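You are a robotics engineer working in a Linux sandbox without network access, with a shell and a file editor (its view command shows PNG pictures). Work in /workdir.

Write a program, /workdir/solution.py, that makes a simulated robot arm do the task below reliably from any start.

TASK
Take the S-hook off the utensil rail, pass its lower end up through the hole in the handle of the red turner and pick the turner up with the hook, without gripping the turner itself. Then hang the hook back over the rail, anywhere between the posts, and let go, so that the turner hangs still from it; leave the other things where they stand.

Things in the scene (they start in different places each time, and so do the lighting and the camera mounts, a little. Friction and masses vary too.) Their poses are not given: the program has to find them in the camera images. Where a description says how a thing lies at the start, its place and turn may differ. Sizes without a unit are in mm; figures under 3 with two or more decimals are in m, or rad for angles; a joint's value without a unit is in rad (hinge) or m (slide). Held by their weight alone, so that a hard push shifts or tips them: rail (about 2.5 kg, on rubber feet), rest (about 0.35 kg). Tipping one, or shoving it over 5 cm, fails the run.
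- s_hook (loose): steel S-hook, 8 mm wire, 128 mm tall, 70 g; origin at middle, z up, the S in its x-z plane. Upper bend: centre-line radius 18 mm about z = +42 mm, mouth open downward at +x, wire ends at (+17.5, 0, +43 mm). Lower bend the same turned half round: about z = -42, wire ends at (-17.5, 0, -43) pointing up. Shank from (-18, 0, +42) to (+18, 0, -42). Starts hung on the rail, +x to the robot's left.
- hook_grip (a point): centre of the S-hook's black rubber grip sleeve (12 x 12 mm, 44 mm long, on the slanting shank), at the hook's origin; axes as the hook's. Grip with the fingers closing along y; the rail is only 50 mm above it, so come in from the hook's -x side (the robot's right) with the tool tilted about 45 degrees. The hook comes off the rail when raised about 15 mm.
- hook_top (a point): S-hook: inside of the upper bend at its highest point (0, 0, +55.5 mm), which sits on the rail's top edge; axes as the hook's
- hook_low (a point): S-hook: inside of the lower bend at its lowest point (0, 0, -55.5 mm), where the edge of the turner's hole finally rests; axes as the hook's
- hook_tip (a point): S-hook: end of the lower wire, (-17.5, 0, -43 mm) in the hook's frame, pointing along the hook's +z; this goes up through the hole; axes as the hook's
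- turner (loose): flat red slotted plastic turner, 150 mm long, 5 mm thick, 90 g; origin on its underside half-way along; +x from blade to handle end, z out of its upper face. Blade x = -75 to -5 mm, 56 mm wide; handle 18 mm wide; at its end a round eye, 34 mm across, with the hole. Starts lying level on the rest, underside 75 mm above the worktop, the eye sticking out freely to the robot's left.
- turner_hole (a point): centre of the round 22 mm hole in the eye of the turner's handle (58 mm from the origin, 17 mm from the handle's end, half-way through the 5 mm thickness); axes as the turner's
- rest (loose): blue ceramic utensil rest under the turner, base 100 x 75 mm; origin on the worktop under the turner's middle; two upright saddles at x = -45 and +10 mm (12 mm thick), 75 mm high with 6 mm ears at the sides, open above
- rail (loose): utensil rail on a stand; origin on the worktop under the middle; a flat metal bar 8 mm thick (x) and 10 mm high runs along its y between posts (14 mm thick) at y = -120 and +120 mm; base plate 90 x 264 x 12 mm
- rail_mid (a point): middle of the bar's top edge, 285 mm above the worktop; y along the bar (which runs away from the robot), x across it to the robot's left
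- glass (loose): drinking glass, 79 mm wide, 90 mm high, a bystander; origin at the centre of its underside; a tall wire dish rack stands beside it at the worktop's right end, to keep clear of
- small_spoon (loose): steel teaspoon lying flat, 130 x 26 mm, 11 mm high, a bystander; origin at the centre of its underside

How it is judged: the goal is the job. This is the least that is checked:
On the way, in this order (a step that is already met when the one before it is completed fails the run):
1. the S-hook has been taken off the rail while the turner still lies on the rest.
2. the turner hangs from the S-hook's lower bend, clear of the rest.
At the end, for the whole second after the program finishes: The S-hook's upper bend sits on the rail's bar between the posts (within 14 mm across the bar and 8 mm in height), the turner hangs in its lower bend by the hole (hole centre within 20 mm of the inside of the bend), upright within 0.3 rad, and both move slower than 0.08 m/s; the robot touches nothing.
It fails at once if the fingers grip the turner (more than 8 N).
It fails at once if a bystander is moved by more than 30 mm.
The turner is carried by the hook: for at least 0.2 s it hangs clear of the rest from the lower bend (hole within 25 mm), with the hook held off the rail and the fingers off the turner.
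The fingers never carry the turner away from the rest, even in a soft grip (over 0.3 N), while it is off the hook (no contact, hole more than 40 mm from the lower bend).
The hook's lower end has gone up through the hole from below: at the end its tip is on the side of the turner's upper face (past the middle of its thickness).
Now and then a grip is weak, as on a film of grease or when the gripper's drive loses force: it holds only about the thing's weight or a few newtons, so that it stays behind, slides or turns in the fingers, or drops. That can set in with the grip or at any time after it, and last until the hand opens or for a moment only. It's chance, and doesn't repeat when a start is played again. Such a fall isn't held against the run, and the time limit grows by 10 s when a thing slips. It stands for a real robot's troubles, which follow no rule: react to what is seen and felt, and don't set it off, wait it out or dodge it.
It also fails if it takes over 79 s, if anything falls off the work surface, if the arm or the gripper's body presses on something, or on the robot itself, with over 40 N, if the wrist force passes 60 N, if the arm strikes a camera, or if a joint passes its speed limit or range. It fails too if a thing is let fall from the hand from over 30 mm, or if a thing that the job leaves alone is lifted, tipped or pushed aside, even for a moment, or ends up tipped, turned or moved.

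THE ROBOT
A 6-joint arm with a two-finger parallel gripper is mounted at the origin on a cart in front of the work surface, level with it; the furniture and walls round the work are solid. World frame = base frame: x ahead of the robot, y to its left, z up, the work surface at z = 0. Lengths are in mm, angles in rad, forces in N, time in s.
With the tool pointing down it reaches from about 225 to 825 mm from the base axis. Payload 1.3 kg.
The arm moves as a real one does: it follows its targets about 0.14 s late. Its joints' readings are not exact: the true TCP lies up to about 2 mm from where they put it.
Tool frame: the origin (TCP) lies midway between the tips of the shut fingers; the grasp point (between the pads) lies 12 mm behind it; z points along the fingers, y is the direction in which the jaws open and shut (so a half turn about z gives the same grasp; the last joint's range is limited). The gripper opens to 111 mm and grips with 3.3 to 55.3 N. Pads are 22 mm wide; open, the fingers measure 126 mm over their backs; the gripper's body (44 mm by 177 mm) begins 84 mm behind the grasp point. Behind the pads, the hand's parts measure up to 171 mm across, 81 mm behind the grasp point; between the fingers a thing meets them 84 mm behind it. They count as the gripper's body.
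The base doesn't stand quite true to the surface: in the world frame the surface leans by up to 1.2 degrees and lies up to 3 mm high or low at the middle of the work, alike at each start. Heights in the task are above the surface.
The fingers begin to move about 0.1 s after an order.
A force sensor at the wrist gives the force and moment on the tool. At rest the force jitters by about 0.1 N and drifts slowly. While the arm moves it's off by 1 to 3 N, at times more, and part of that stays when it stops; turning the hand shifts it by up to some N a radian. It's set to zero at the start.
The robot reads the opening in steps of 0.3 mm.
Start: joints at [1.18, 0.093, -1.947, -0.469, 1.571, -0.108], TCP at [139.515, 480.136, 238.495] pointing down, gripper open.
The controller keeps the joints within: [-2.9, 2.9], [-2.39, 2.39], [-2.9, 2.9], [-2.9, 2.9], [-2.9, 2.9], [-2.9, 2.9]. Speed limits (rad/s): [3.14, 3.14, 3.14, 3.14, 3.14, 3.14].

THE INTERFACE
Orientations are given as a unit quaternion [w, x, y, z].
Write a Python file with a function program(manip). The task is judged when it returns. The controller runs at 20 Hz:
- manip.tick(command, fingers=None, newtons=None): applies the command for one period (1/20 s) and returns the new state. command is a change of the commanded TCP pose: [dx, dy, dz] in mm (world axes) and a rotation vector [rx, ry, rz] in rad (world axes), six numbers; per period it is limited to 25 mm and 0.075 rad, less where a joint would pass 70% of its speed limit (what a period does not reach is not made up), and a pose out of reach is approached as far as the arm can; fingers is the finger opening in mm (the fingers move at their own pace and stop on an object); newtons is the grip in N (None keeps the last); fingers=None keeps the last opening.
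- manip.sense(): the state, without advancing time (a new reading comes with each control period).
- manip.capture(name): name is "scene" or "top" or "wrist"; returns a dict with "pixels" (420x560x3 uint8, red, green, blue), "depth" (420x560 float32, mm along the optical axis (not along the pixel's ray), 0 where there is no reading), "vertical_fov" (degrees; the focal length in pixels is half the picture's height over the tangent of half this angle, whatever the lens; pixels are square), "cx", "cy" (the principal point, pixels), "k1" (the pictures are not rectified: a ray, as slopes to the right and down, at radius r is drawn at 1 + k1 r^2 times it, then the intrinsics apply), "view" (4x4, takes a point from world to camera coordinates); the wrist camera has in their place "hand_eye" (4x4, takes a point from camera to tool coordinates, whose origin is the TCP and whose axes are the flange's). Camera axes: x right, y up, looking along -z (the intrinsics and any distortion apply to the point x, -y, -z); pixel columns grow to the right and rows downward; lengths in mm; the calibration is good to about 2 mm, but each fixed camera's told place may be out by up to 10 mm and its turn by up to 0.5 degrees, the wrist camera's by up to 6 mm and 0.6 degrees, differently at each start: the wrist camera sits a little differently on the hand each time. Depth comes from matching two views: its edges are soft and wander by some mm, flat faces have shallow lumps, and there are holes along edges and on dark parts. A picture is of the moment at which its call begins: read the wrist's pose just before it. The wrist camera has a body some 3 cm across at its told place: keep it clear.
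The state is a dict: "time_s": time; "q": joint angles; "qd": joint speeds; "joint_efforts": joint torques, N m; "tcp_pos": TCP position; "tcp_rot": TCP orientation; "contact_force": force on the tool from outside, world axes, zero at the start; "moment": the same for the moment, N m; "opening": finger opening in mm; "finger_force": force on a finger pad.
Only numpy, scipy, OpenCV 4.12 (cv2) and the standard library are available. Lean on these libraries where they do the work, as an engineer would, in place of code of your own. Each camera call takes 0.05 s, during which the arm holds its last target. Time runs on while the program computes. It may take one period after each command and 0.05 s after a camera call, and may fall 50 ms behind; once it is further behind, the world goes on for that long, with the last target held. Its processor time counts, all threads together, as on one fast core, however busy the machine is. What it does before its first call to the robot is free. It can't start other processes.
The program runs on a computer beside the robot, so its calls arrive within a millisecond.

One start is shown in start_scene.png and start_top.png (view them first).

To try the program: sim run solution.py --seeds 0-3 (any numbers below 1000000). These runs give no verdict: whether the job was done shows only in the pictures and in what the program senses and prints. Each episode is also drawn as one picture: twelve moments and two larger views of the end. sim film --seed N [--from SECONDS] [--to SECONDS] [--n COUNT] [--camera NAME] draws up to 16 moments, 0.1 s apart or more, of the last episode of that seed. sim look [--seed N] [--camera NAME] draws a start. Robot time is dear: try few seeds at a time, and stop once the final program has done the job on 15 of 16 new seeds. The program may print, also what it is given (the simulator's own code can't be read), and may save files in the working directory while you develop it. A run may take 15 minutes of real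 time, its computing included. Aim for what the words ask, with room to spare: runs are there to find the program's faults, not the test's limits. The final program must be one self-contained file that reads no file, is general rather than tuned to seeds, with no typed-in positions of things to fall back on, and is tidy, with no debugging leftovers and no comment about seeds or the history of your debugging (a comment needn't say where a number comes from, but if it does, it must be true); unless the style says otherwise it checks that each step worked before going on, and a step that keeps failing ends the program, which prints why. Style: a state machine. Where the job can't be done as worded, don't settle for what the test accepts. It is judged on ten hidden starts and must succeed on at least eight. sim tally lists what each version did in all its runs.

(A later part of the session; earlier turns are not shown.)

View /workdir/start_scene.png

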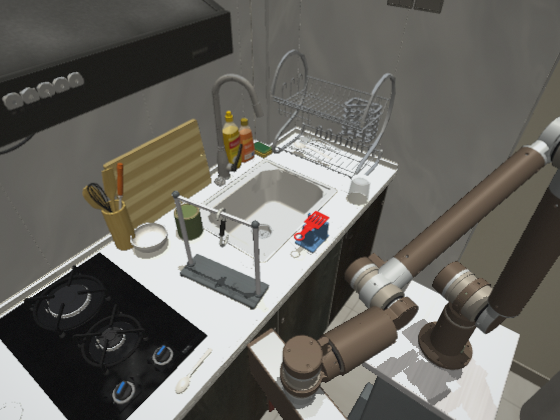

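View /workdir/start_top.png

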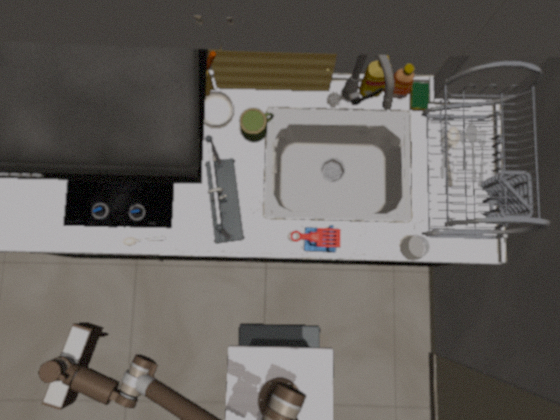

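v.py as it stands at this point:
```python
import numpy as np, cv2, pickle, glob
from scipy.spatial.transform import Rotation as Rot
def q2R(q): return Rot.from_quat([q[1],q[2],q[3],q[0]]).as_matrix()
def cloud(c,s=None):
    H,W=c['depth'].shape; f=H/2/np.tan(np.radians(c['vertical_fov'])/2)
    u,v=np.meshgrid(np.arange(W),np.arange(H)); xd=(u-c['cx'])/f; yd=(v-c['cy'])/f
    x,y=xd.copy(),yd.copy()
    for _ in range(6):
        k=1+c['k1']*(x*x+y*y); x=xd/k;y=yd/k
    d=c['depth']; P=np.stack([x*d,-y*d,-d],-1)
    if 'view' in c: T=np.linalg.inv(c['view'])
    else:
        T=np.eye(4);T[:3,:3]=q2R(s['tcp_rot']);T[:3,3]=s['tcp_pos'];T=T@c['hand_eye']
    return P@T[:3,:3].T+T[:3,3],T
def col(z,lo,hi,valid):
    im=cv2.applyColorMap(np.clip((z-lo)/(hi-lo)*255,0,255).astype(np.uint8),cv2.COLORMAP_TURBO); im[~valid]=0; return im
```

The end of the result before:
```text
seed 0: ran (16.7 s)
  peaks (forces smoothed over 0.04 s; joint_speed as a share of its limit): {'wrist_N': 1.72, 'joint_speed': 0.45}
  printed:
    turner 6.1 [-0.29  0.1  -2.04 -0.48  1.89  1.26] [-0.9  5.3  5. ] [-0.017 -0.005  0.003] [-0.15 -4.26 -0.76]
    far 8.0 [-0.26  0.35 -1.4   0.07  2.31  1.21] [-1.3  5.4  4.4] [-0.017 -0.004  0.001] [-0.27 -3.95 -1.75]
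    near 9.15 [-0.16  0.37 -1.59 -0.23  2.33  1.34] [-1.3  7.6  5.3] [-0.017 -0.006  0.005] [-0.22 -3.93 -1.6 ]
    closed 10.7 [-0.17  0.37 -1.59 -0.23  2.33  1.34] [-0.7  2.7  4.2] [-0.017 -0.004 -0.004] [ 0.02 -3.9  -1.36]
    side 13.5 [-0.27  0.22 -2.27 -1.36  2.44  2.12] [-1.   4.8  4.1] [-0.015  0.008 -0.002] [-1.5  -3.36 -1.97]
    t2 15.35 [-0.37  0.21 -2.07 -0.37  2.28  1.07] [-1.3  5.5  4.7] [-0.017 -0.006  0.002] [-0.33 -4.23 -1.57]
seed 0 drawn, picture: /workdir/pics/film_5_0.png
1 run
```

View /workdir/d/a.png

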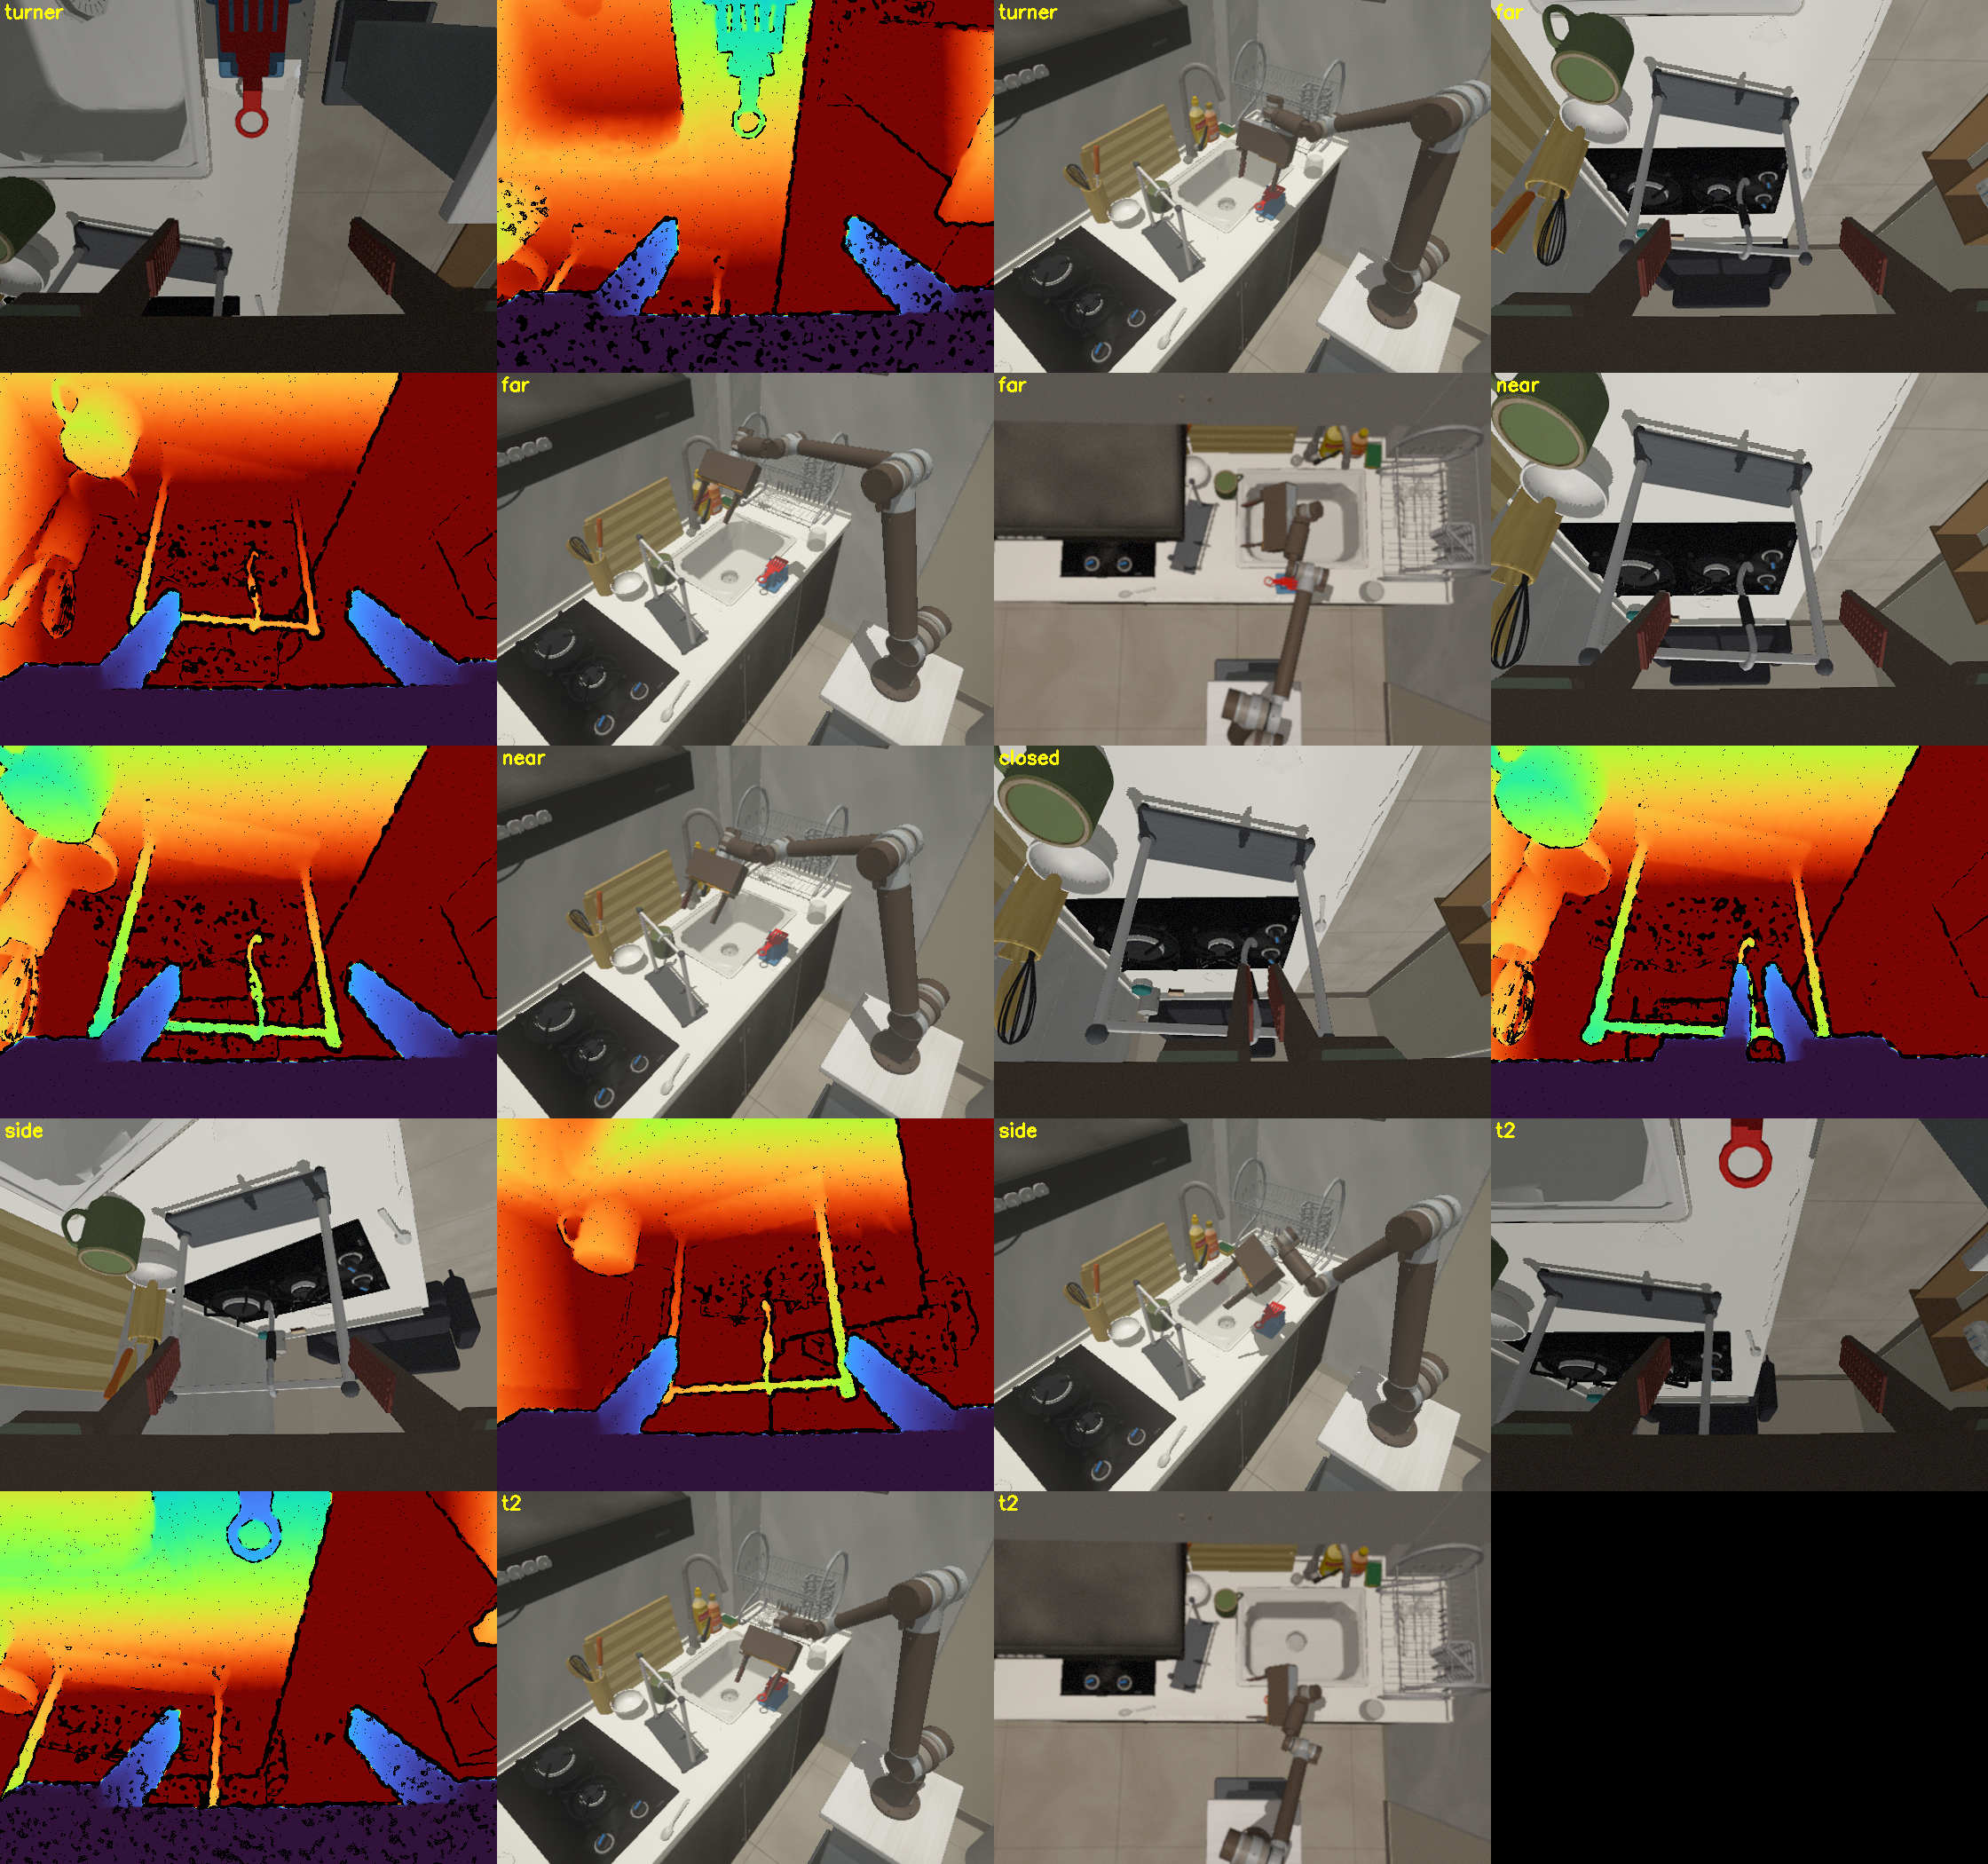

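```bash
cd /workdir; cat > v4.py <<'E'
from v import *
np.set_printoptions(suppress=True,linewidth=200)
log,sh=pickle.load(open('d/e1.pkl','rb'))
for s in log[:12]+log[100:280:2]:
    print(round(s['time_s'],2),s['cp'].round(1),(s['tcp_pos']-s['cp']).round(1),Rot.from_matrix(q2R(s['tcp_rot'])@s['cR'].T).as_rotvec().round(3),s['contact_force'].round(2),s['moment'].round(3),round(s['opening'],1))
ims=[]
for t,n,s,c in sh:
    if n=='wrist' and t in('near','closed','side'):
        ims.append(np.vstack([cv2.resize(c['pixels'][170:370,220:380,::-1],None,fx=4,fy=4,interpolation=0),cv2.resize(col(c['depth'],130,330,c['depth']>0)[170:370,220:380],None,fx=4,fy=4,interpolation=0)]))
cv2.imwrite('d/a.png',np.hstack(ims))
E
python3 v4.py
```

View /workdir/d/a.png

```text
0.05 [140.9 474.4 233.9] [-0.3  0.3 -0.1] [0.    0.    0.002] [ 0.08 -0.01  0.05] [-0.001  0.002 -0.005] 111.1
0.1 [141.7 473.6 234.1] [-1.   1.2 -0.2] [0.    0.    0.006] [-0.07 -0.05  0.01] [ 0.003 -0.004  0.013] 111.1
0.15 [142.9 472.1 234.5] [-2.2  2.6 -0.3] [ 0.    -0.     0.013] [ 0.1   0.27 -0.06] [0.001 0.003 0.012] 111.1
0.2 [144.5 470.1 234.9] [-4.   4.6  0. ] [0.002 0.001 0.021] [-0.81  0.71 -0.1 ] [-0.009  0.013 -0.013] 111.1
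0.25 [146.5 467.6 235.5] [-6.1  7.3  0.7] [0.007 0.004 0.028] [-0.03  0.29 -0.51] [-0.009  0.015  0.003] 111.1
0.3 [148.9 464.6 236.2] [-8.2 10.5  1.9] [0.013 0.008 0.035] [-0.9   0.52  0.48] [0.032 0.055 0.008] 111.1
0.35 [151.7 461.2 237. ] [-8.8 12.5  2.8] [0.015 0.004 0.043] [-0.15  1.91  1.16] [ 0.007 -0.003  0.012] 111.1
0.4 [154.9 457.3 237.9] [-9.8 14.   2.7] [0.016 0.003 0.049] [-1.14  0.28  0.7 ] [ 0.004 -0.002  0.003] 111.1
0.45 [158.4 453.  238.8] [-10.6  15.3   2.5] [0.017 0.002 0.055] [0.24 0.41 0.69] [-0.003  0.013  0.005] 111.1
0.5 [162.2 448.3 239.9] [-11.   16.5   2.5] [ 0.018 -0.     0.06 ] [-0.18  0.35  0.46] [-0.008 -0.007  0.008] 111.1
0.55 [166.3 443.3 241.1] [-11.4  17.8   2.6] [ 0.019 -0.002  0.066] [-0.17  0.94 -1.42] [ 0.014  0.008 -0.004] 111.1
0.6 [170.7 437.9 242.3] [-11.9  18.7   2.5] [ 0.019 -0.003  0.07 ] [-1.02  0.05 -0.03] [-0.006  0.006  0.017] 111.1
5.05 [455. -10. 250.] [-7.6  8.5 26.4] [-0.018 -0.015  0.098] [ 0.41 -5.02 -1.21] [-0.343 -0.075 -0.037] 111.1
5.15 [462.4 -13.  235.2] [-7.9  8.5 26.8] [-0.019 -0.013  0.101] [-2.58 -5.45 -2.67] [-0.352 -0.052 -0.03 ] 111.1
5.25 [469.2 -15.7 221.6] [-7.4  8.2 25.6] [-0.019 -0.011  0.097] [ 0.23 -7.14  0.1 ] [-0.372 -0.027 -0.038] 111.1
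5.35 [474.8 -17.9 210.4] [-6.3  7.6 23. ] [-0.02  -0.01   0.084] [ 0.29 -4.71  0.21] [-0.37  -0.016 -0.045] 111.1
5.45 [478.6 -19.4 202.8] [-4.4  6.8 18.8] [-0.02  -0.008  0.063] [-0.66 -4.81 -0.52] [-0.376 -0.009 -0.049] 111.1
5.55 [480. -20. 200.] [-1.9  5.7 13. ] [-0.019 -0.007  0.034] [-0.23 -4.12  0.24] [-0.372 -0.01  -0.057] 111.1
5.65 [480. -20. 200.] [0.  5.  8.7] [-0.019 -0.007  0.013] [-0.73 -4.62 -0.51] [-0.374  0.019 -0.045] 111.1
5.75 [480. -20. 200.] [0.1 5.  6.8] [-0.018 -0.007  0.006] [-0.04 -5.   -0.55] [-0.369 -0.002 -0.038] 111.1
5.85 [480. -20. 200.] [-0.3  5.2  6. ] [-0.018 -0.006  0.004] [-0.17 -4.59 -0.91] [-0.365  0.009 -0.047] 111.1
5.95 [480. -20. 200.] [-0.6  5.3  5.4] [-0.017 -0.005  0.003] [ 0.17 -4.68 -0.68] [-0.364  0.015 -0.047] 111.1
6.05 [480. -20. 200.] [-0.9  5.3  5.1] [-0.017 -0.005  0.003] [-0.26 -4.57 -0.72] [-0.377  0.028 -0.05 ] 111.1
6.25 [482.5 -18.9 202.4] [-3.5  4.4  2.5] [-0.024 -0.004  0.003] [-0.5  -4.7  -0.73] [-0.368  0.017 -0.038] 111.1
6.35 [489.6 -15.9 208.9] [-10.7   3.   -4.8] [-0.037  0.001  0.002] [-1.24 -4.66 -0.95] [-0.382  0.061 -0.026] 111.1
6.45 [500.3 -11.3 218.9] [-15.5   0.6  -9.5] [-0.051  0.002  0.001] [-0.76 -4.14 -1.56] [-0.397  0.043 -0.042] 111.1
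6.55 [513.8  -5.5 231.4] [-18.6  -2.1 -12.3] [-0.065  0.    -0.001] [-2.43 -6.09 -1.64] [-0.417  0.049 -0.025] 111.1
6.65 [529.3   1.1 245.8] [-21.5  -4.5 -15.3] [-0.074  0.001 -0.003] [ 0.8  -5.26 -1.51] [-0.437  0.03  -0.04 ] 111.1
6.75 [545.8   8.2 261.1] [-23.1  -5.7 -17. ] [-0.08   0.    -0.003] [-0.44 -5.25 -1.1 ] [-0.448  0.032 -0.042] 111.1
6.85 [562.5  15.4 276.6] [-23.6  -6.4 -17.8] [-0.083  0.    -0.004] [ 1.34 -4.85  0.46] [-0.457  0.006 -0.04 ] 111.1
6.95 [578.6  22.3 291.6] [-23.1  -6.5 -17.5] [-0.082  0.    -0.004] [-0.87 -4.4  -0.41] [-0.506  0.029 -0.033] 111.1
7.05 [593.2  28.5 305.1] [-21.5  -6.1 -16.3] [-0.078  0.    -0.004] [-0.27 -5.34 -0.29] [-0.501  0.02  -0.037] 111.1
7.15 [605.4  33.8 316.5] [-18.7  -5.2 -14. ] [-0.07   0.    -0.004] [ 0.78 -2.9   0.69] [-0.543  0.025 -0.052] 111.1
7.25 [614.4  37.6 324.8] [-15.   -3.7 -10.6] [-0.059 -0.    -0.005] [-0.68 -3.42 -2.65] [-0.57   0.017 -0.054] 111.1
7.35 [619.3  39.7 329.4] [-10.1  -1.8  -6.3] [-0.044 -0.    -0.005] [ 0.92 -4.27 -0.54] [-0.556  0.006 -0.053] 111.1
7.45 [620.  40. 330.] [-4.9  0.5 -1.4] [-0.028 -0.    -0.005] [-0.39 -3.21 -1.71] [-0.576  0.011 -0.057] 111.1
7.55 [620.  40. 330.] [-2.6  2.3  1.5] [-0.02  -0.001 -0.003] [ 0.34 -3.64 -1.8 ] [-0.576  0.019 -0.048] 111.1
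7.65 [620.  40. 330.] [-1.8  3.6  3. ] [-0.018 -0.002 -0.002] [-0.51 -4.09 -1.88] [-0.591  0.026 -0.039] 111.1
7.75 [620.  40. 330.] [-1.5  4.4  3.8] [-0.017 -0.003 -0.   ] [-0.48 -3.72 -1.79] [-0.576  0.022 -0.042] 111.1
7.85 [620.  40. 330.] [-1.4  5.   4.2] [-0.017 -0.004  0.   ] [-0.01 -3.86 -1.7 ] [-0.567  0.018 -0.034] 111.1
8.1 [620.   41.4 328.6] [-1.3  4.1  5.9] [-0.017 -0.005  0.001] [ 0.   -3.8  -1.59] [-0.588  0.018 -0.038] 111.1
8.2 [620.  51. 319.] [-0.2 -4.4 15.7] [-0.019 -0.008  0.001] [-0.96 -4.36 -1.42] [-0.632  0.031 -0.049] 111.1
8.3 [620.   65.9 304.1] [  1.5 -12.   26.1] [-0.019 -0.016 -0.   ] [ 0.86 -5.12 -0.44] [-0.54   0.016 -0.054] 111.1
8.4 [620.  82. 288.] [  1.3 -15.   28. ] [-0.019 -0.012  0.001] [-0.29 -4.82 -0.01] [-0.576  0.036 -0.025] 111.1
8.5 [620.   94.8 275.2] [  1.2 -12.4  25.7] [-0.018 -0.011  0.002] [-0.49 -3.71 -1.65] [-0.562  0.027 -0.046] 111.1
8.6 [620. 100. 270.] [ 0.6 -3.4 17.3] [-0.018 -0.009  0.005] [ 0.23 -4.89 -3.01] [-0.607  0.024 -0.045] 111.1
8.7 [620. 100. 270.] [-0.6  8.8 10.1] [-0.017 -0.008  0.013] [-0.43 -3.77 -1.79] [-0.542  0.02  -0.026] 111.1
8.8 [620. 100. 270.] [-0.2  8.5  8.1] [-0.017 -0.01   0.008] [ 0.28 -3.81 -2.02] [-0.59   0.026 -0.032] 111.1
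8.9 [620. 100. 270.] [-0.   4.2  6.6] [-0.017 -0.008 -0.   ] [-0.33 -4.65 -1.95] [-0.598  0.018 -0.047] 111.1
9.0 [620. 100. 270.] [-0.5  5.2  5.9] [-0.017 -0.007  0.001] [-0.53 -4.38 -0.95] [-0.577  0.034 -0.04 ] 111.1
9.1 [620. 100. 270.] [-1.2  7.3  5.4] [-0.017 -0.006  0.004] [-0.76 -4.02 -1.71] [-0.575  0.039 -0.026] 111.1
9.3 [620. 100. 270.] [-1.4  7.1  5. ] [-0.017 -0.006  0.004] [-0.35 -4.18 -1.66] [-0.584  0.013 -0.037] 111.1
9.4 [620. 100. 270.] [-1.3  6.5  4.9] [-0.017 -0.005  0.003] [-0.48 -4.02 -1.38] [-0.578  0.026 -0.04 ] 101.3
9.5 [620. 100. 270.] [-1.2  5.8  4.9] [-0.017 -0.005  0.002] [-0.44 -4.   -1.76] [-0.582  0.015 -0.041] 86.1
9.6 [620. 100. 270.] [-1.1  5.   4.8] [-0.017 -0.005  0.   ] [ 0.12 -4.3  -1.15] [-0.587  0.017 -0.03 ] 70.4
9.7 [620. 100. 270.] [-1.   4.1  4.8] [-0.017 -0.005 -0.001] [-0.25 -4.14 -1.72] [-0.587  0.042 -0.037] 54.4
9.8 [620. 100. 270.] [-0.8  3.   4.8] [-0.017 -0.005 -0.003] [-0.33 -4.02 -1.57] [-0.584  0.025 -0.03 ] 38.6
9.9 [620. 100. 270.] [-0.7  2.6  4.8] [-0.017 -0.005 -0.003] [-0.54 -3.92 -1.64] [-0.584  0.037 -0.038] 22.6
10.0 [620. 100. 270.] [-0.7  2.6  4.8] [-0.017 -0.005 -0.003] [-0.32 -4.01 -1.56] [-0.589  0.037 -0.028] 13.4
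10.1 [620. 100. 270.] [-0.7  2.7  4.8] [-0.017 -0.005 -0.003] [-0.25 -3.95 -1.41] [-0.582  0.04  -0.03 ] 12.2
10.2 [620. 100. 270.] [-0.7  2.6  4.8] [-0.017 -0.005 -0.003] [-0.34 -4.04 -1.58] [-0.583  0.02  -0.04 ] 11.9
10.3 [620. 100. 270.] [-0.7  2.6  4.3] [-0.017 -0.004 -0.003] [-0.29 -4.33 -1.45] [-0.595  0.034 -0.039] 11.9
10.4 [620. 100. 270.] [-0.6  2.7  4.3] [-0.016 -0.004 -0.004] [-0.41 -3.76 -1.37] [-0.562  0.029 -0.034] 11.9
10.5 [620. 100. 270.] [-0.7  2.6  4.1] [-0.017 -0.004 -0.004] [-0.15 -3.92 -1.42] [-0.59   0.029 -0.033] 11.9
10.6 [620. 100. 270.] [-0.6  2.6  4.2] [-0.017 -0.004 -0.004] [-0.05 -3.92 -1.36] [-0.568  0.015 -0.045] 11.9
10.7 [620. 100. 270.] [-0.7  2.7  4.2] [-0.017 -0.004 -0.004] [ 0.02 -3.9  -1.36] [-0.57   0.027 -0.034] 11.9
10.85 [620. 100. 270.] [-0.7  2.7  4.2] [-0.017 -0.004 -0.004] [-0.4  -3.92 -1.57] [-0.568  0.021 -0.032] 11.9
10.95 [620. 100. 270.] [-0.6  2.6  4.2] [-0.017 -0.004 -0.004] [-0.18 -3.98 -1.53] [-0.572  0.019 -0.039] 21.7
11.05 [620. 100. 270.] [-0.6  2.6  4.2] [-0.017 -0.004 -0.004] [-0.07 -3.82 -1.52] [-0.579  0.035 -0.042] 37.1
11.15 [620. 100. 270.] [-0.7  2.7  4.1] [-0.017 -0.004 -0.004] [-0.44 -3.86 -1.81] [-0.572  0.035 -0.035] 52.9
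11.25 [620. 100. 270.] [-0.6  2.6  4.2] [-0.017 -0.004 -0.004] [-0.38 -3.96 -1.67] [-0.582  0.024 -0.026] 68.6
11.35 [620. 100. 270.] [-0.6  2.6  4.2] [-0.017 -0.004 -0.004] [-0.58 -3.97 -1.7 ] [-0.579  0.026 -0.031] 84.6
11.45 [620. 100. 270.] [-0.7  2.7  4.1] [-0.017 -0.004 -0.004] [-0.56 -3.9  -1.88] [-0.57   0.033 -0.033] 100.4
11.55 [620. 100. 270.] [-0.6  2.6  4.2] [-0.017 -0.004 -0.004] [-0.39 -3.84 -1.74] [-0.572  0.024 -0.035] 109.6
11.65 [620. 100. 270.] [-0.6  2.6  4.2] [-0.017 -0.004 -0.004] [-0.42 -3.84 -1.56] [-0.573  0.03  -0.035] 110.8
11.75 [620. 100. 270.] [-0.7  2.7  4.1] [-0.017 -0.004 -0.004] [-0.34 -4.03 -1.76] [-0.584  0.035 -0.04 ] 111.1
11.85 [618.4  99.6 270. ] [1.  3.  4.1] [-0.02  -0.003  0.007] [-0.4  -4.29 -1.21] [-0.57   0.03  -0.046] 111.1
11.95 [614.1  98.5 270. ] [4.2 4.7 0.8] [-0.025  0.004  0.031] [ 2.04 -4.51 -1.93] [-0.559 -0.025 -0.076] 111.1
12.05 [607.5  96.9 270. ] [ 6.7  5.9 -2.2] [-0.031  0.013  0.053] [ 0.05 -3.58 -2.95] [-0.592  0.034 -0.062] 111.1
12.15 [599.3  94.8 270. ] [ 9.5  6.6 -1.6] [-0.037  0.014  0.072] [ 1.21 -4.24 -1.96] [-0.573  0.053 -0.073] 111.1
12.25 [589.9  92.5 270. ] [11.3  6.9 -1.6] [-0.041  0.017  0.084] [-0.2  -2.52 -1.83] [-0.582  0.093 -0.035] 111.1
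12.35 [580.  90. 270.] [12.5  7.  -1.4] [-0.044  0.018  0.091] [ 0.42 -2.86 -2.34] [-0.581  0.132 -0.052] 111.1
12.45 [570.1  87.5 270. ] [12.9  7.  -1.2] [-0.044  0.02   0.093] [-2.63 -3.47 -0.46] [-0.577  0.189 -0.061] 111.1
12.55 [560.7  85.2 270. ] [12.5  6.8 -1.1] [-0.043  0.022  0.089] [-1.16 -2.38 -0.77] [-0.574  0.23  -0.057] 111.1
12.65 [552.5  83.1 270. ] [11.3  6.6 -0.9] [-0.04   0.024  0.079] [-0.87 -3.37 -1.4 ] [-0.564  0.269 -0.06 ] 111.1
12.75 [545.9  81.5 270. ] [ 9.3  6.2 -0.7] [-0.034  0.024  0.065] [-2.56 -4.22 -0.92] [-0.539  0.307 -0.06 ] 111.1
12.85 [541.6  80.4 270. ] [ 6.5  5.8 -0.4] [-0.027  0.024  0.045] [-2.04 -3.57 -1.75] [-0.552  0.334 -0.059] 111.1
12.95 [540.  80. 270.] [2.8 5.4 0.9] [-0.018  0.02   0.022] [-1.41 -4.24 -1.19] [-0.518  0.343 -0.061] 111.1
13.05 [540.  80. 270.] [0.3 4.9 1.6] [-0.013  0.017  0.004] [-1.11 -3.88 -1.85] [-0.526  0.369 -0.074] 111.1
13.15 [540.  80. 270.] [-0.5  4.8  2.1] [-0.013  0.014 -0.001] [-0.74 -3.65 -1.92] [-0.526  0.359 -0.059] 111.1
13.25 [540.  80. 270.] [-0.7  4.7  2.2] [-0.014  0.012 -0.002] [-0.92 -3.52 -2.14] [-0.539  0.375 -0.068] 111.1
13.35 [540.  80. 270.] [-0.8  4.8  3.3] [-0.015  0.01  -0.002] [-1.   -3.66 -1.66] [-0.53   0.354 -0.069] 111.1
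13.45 [540.  80. 270.] [-1.   4.8  3.9] [-0.015  0.008 -0.002] [-1.53 -3.08 -1.51] [-0.503  0.376 -0.056] 111.1
13.65 [538.8  78.8 268. ] [0.1 6.  6.6] [-0.014  0.004 -0.012] [-1.48 -3.61 -2.36] [-0.521  0.369 -0.062] 111.1
13.75 [535.6  75.6 262.6] [1.8 9.2 9.9] [-0.01   0.001 -0.032] [-1.15 -2.93 -1.44] [-0.505  0.347 -0.075] 111.1
13.85 [530.6  70.6 254.4] [ 2.7 12.7 12. ] [-0.004  0.002 -0.052] [-1.77 -3.31 -0.73] [-0.489  0.31  -0.069] 111.1
13.95 [524.4  64.4 244.1] [ 3.1 15.2 12.7] [ 0.001  0.005 -0.069] [-2.83 -3.76 -1.12] [-0.526  0.317 -0.058] 111.1
14.05 [517.4  57.4 232.4] [ 4.6 16.4 14.8] [ 0.003  0.002 -0.082] [-1.53 -2.74 -1.55] [-0.547  0.278 -0.042] 111.1
14.15 [510.  50. 220.] [ 5.5 17.4 16.3] [ 0.006 -0.002 -0.089] [-1.15 -1.66 -1.75] [-0.544  0.246 -0.075] 111.1
14.25 [502.6  42.6 207.6] [ 5.8 17.6 16.6] [ 0.006 -0.006 -0.09 ] [-0.11 -4.28 -2.31] [-0.56   0.202 -0.057] 111.1
14.35 [495.6  35.6 195.9] [ 5.2 17.1 17.1] [ 0.004 -0.012 -0.085] [-0.34 -3.56 -2.2 ] [-0.592  0.174 -0.041] 111.1
14.45 [489.4  29.4 185.6] [ 5.  15.6 18.8] [ 0.001 -0.022 -0.075] [-0.34 -3.39 -2.24] [-0.577  0.098 -0.065] 111.1
```

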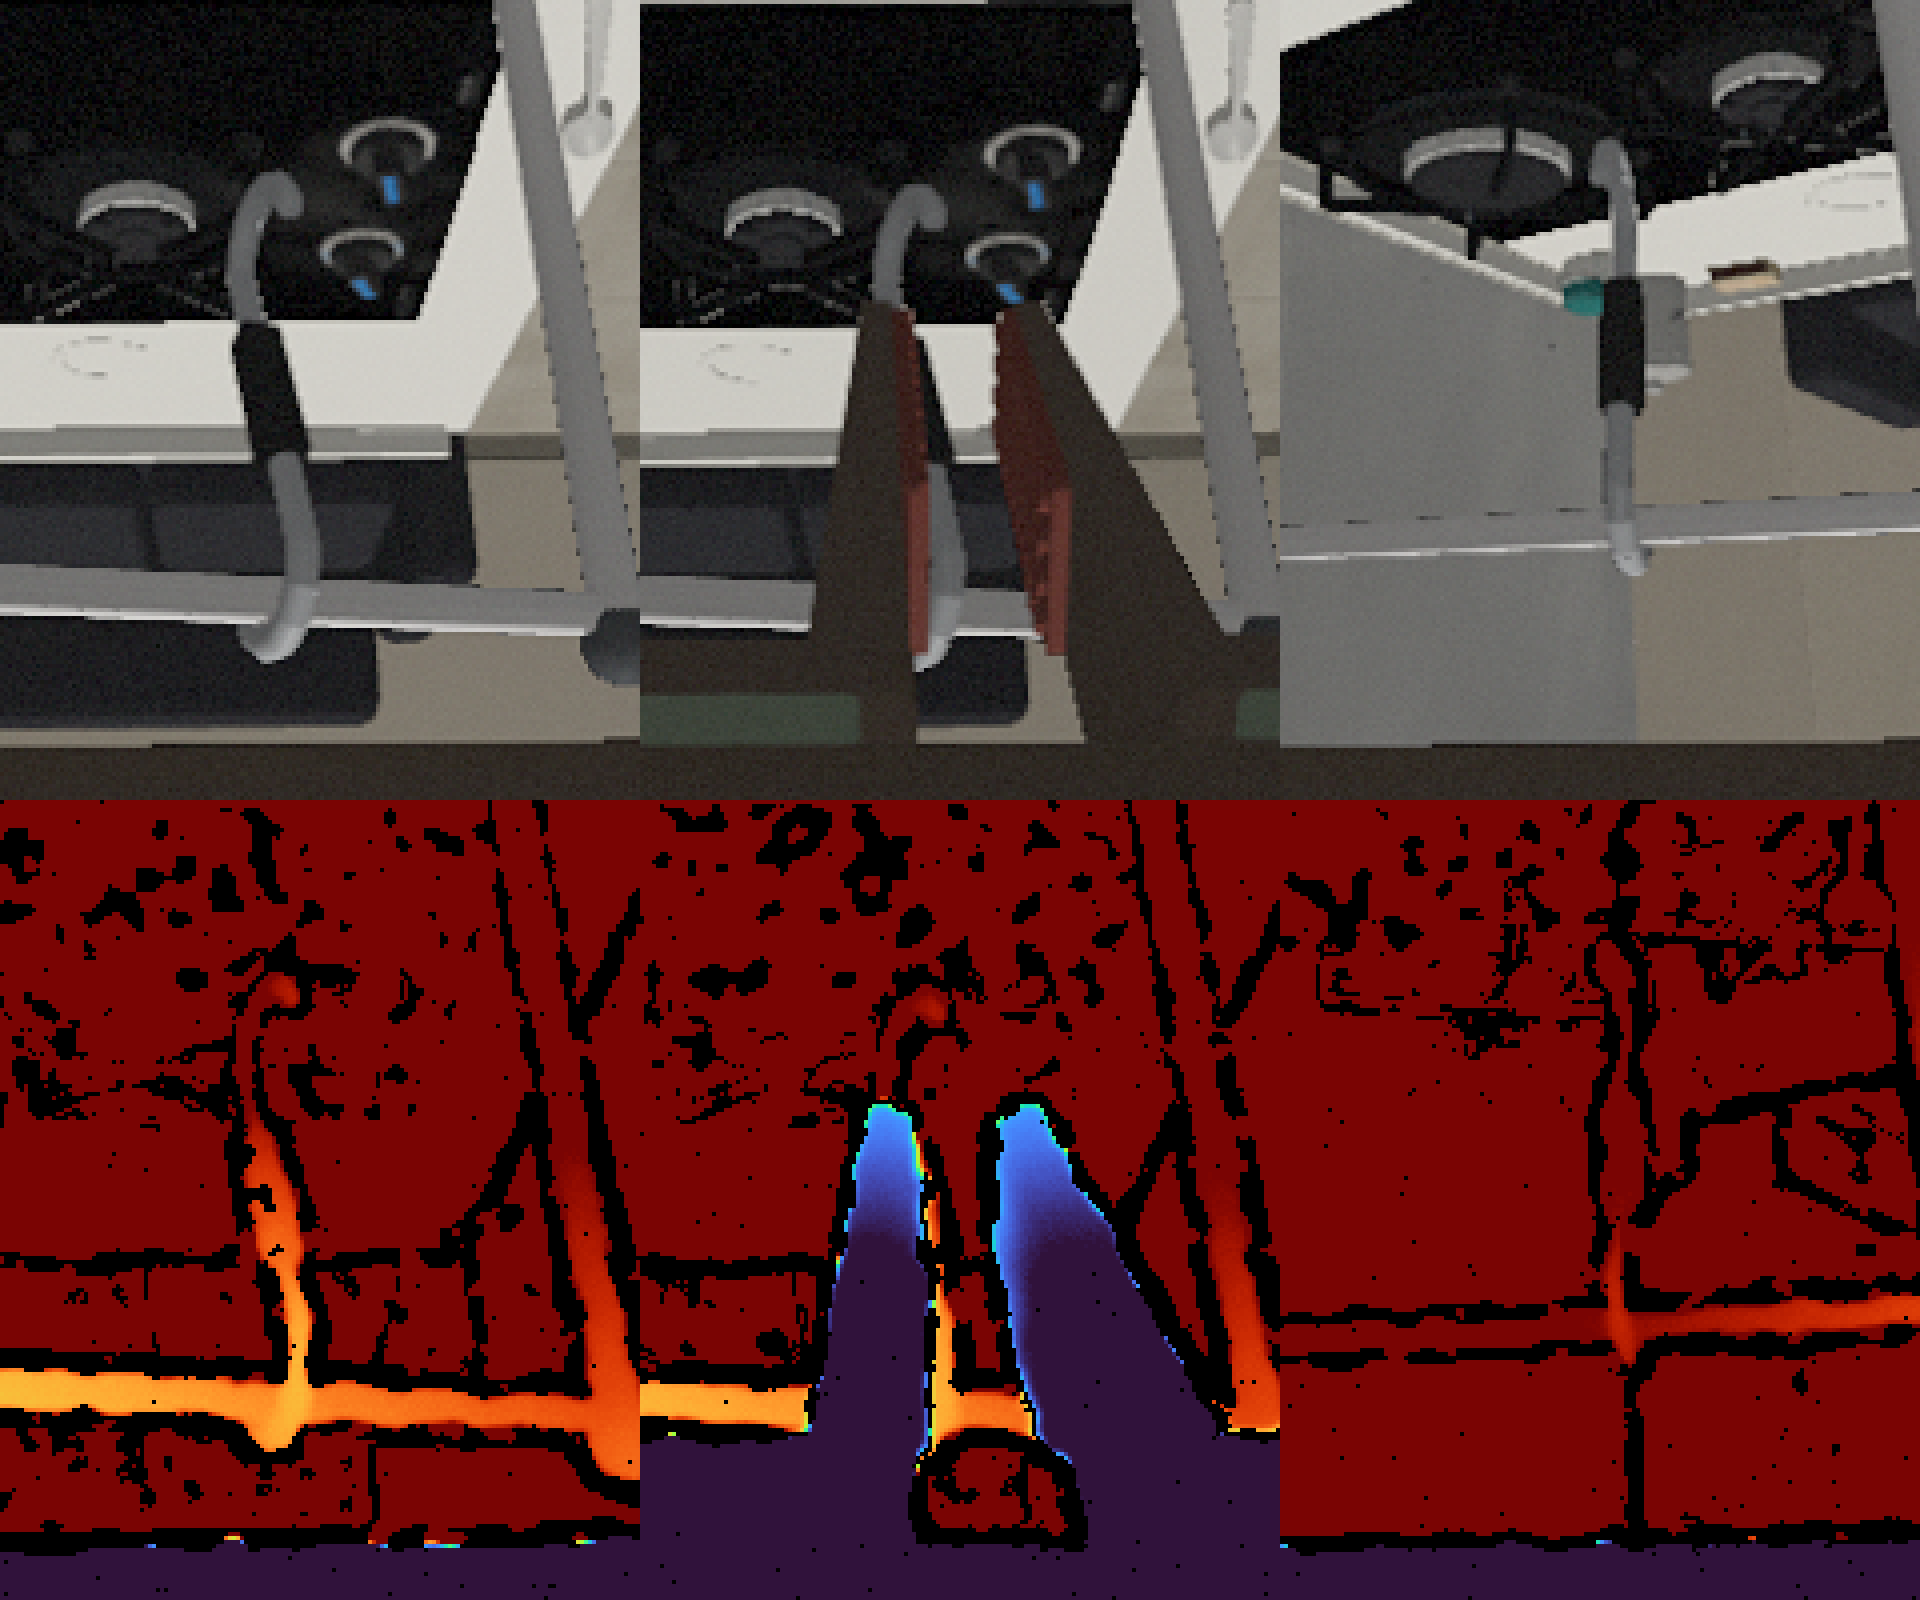

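```bash
cd /workdir; cat > v5.py <<'E'
from v import *
from scipy.optimize import least_squares
np.set_printoptions(suppress=True,linewidth=200,precision=2)
log,sh=pickle.load(open('d/e1.pkl','rb'))
I={'tcp_rot':[1,0,0,0],'tcp_pos':[0,0,0]}
def plot(p,c,i,j,sc=5,o=(400,600)):
    im=np.full((800,800,3),255,np.uint8)
    for g in range(-200,200,10):
        cv2.line(im,(o[0]+g*sc,0),(o[0]+g*sc,800),(200,200,200) if g else (0,0,0));cv2.line(im,(0,o[1]+g*sc),(800,o[1]+g*sc),(200,200,200) if g else (0,0,0))
    for a,b in zip(p,c): cv2.circle(im,(int(o[0]+a[i]*sc),int(o[1]+a[j]*sc)),1,b.tolist(),-1)
    return im
r=[]
for t,n,s,c in sh:
    if n=='wrist' and t in('near','closed'):
        P,T=cloud(c,I); ok=(c['depth']>0)&(c['depth']<200); p=P[ok]; cc=c['pixels'][ok][:,::-1]; k=abs(p[:,1])<66
        r.append(np.hstack([plot(p,cc,1,2),plot(p[k],cc[k],0,2)]))
cv2.imwrite('d/a.png',np.vstack(r))
# kinematics
Q=np.array([s['q'] for s in log]);Pp=np.array([s['tcp_pos'] for s in log]);Rr=np.array([q2R(s['tcp_rot']) for s in log])
import itertools
def rot(ax,q): return Rot.from_rotvec(np.outer(q,ax)).as_matrix()
X,Y,Z=np.eye(3); best=[]
cands=[X,-X,Y,-Y,Z,-Z]
for a2,a3,a4,a5,a6 in itertools.product([Y,-Y],[Y,-Y],cands,cands,cands):
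    R=np.eye(3)[None]
    for a,q in zip([Z,a2,a3,a4,a5,a6],Q[::25].T): R=R@rot(a,q)
    M=R.transpose(0,2,1)@Rr[::25]; best.append((M.std(0).sum(),[a2,a3,a4,a5,a6],M[0]))
best.sort(key=lambda b:b[0]); print(best[0],best[1][0])
R=np.eye(3)[None];Rs=[]
for a,q in zip([Z]+best[0][1],Q.T): R=R@rot(a,q); Rs.append(R)
A=np.concatenate(Rs,2).reshape(-1,18); x,*_=np.linalg.lstsq(A,Pp.ravel(),rcond=1e-6); print(x.reshape(6,3),np.abs(A@x-Pp.ravel()).max())
E
python3 v5.py
```

View /workdir/d/a.png

```text
(np.float64(1.4808942422502308e-15), [array([0., 1., 0.]), array([-0., -1., -0.]), array([0., 1., 0.]), array([0., 0., 1.]), array([-0., -1., -0.])], array([[ 0., -1., -0.],
       [ 0.,  0., -1.],
       [ 1., -0.,  0.]])) 1.1395566447507852
[[   0.     13.42  206.05]
 [   0.     13.42  410.59]
 [   0.     13.42  337.32]
 [  -0.     13.42   79.09]
 [   0.   -111.93   79.09]
 [   0.   -111.93    0.  ]] 8.526512829121202e-13
```

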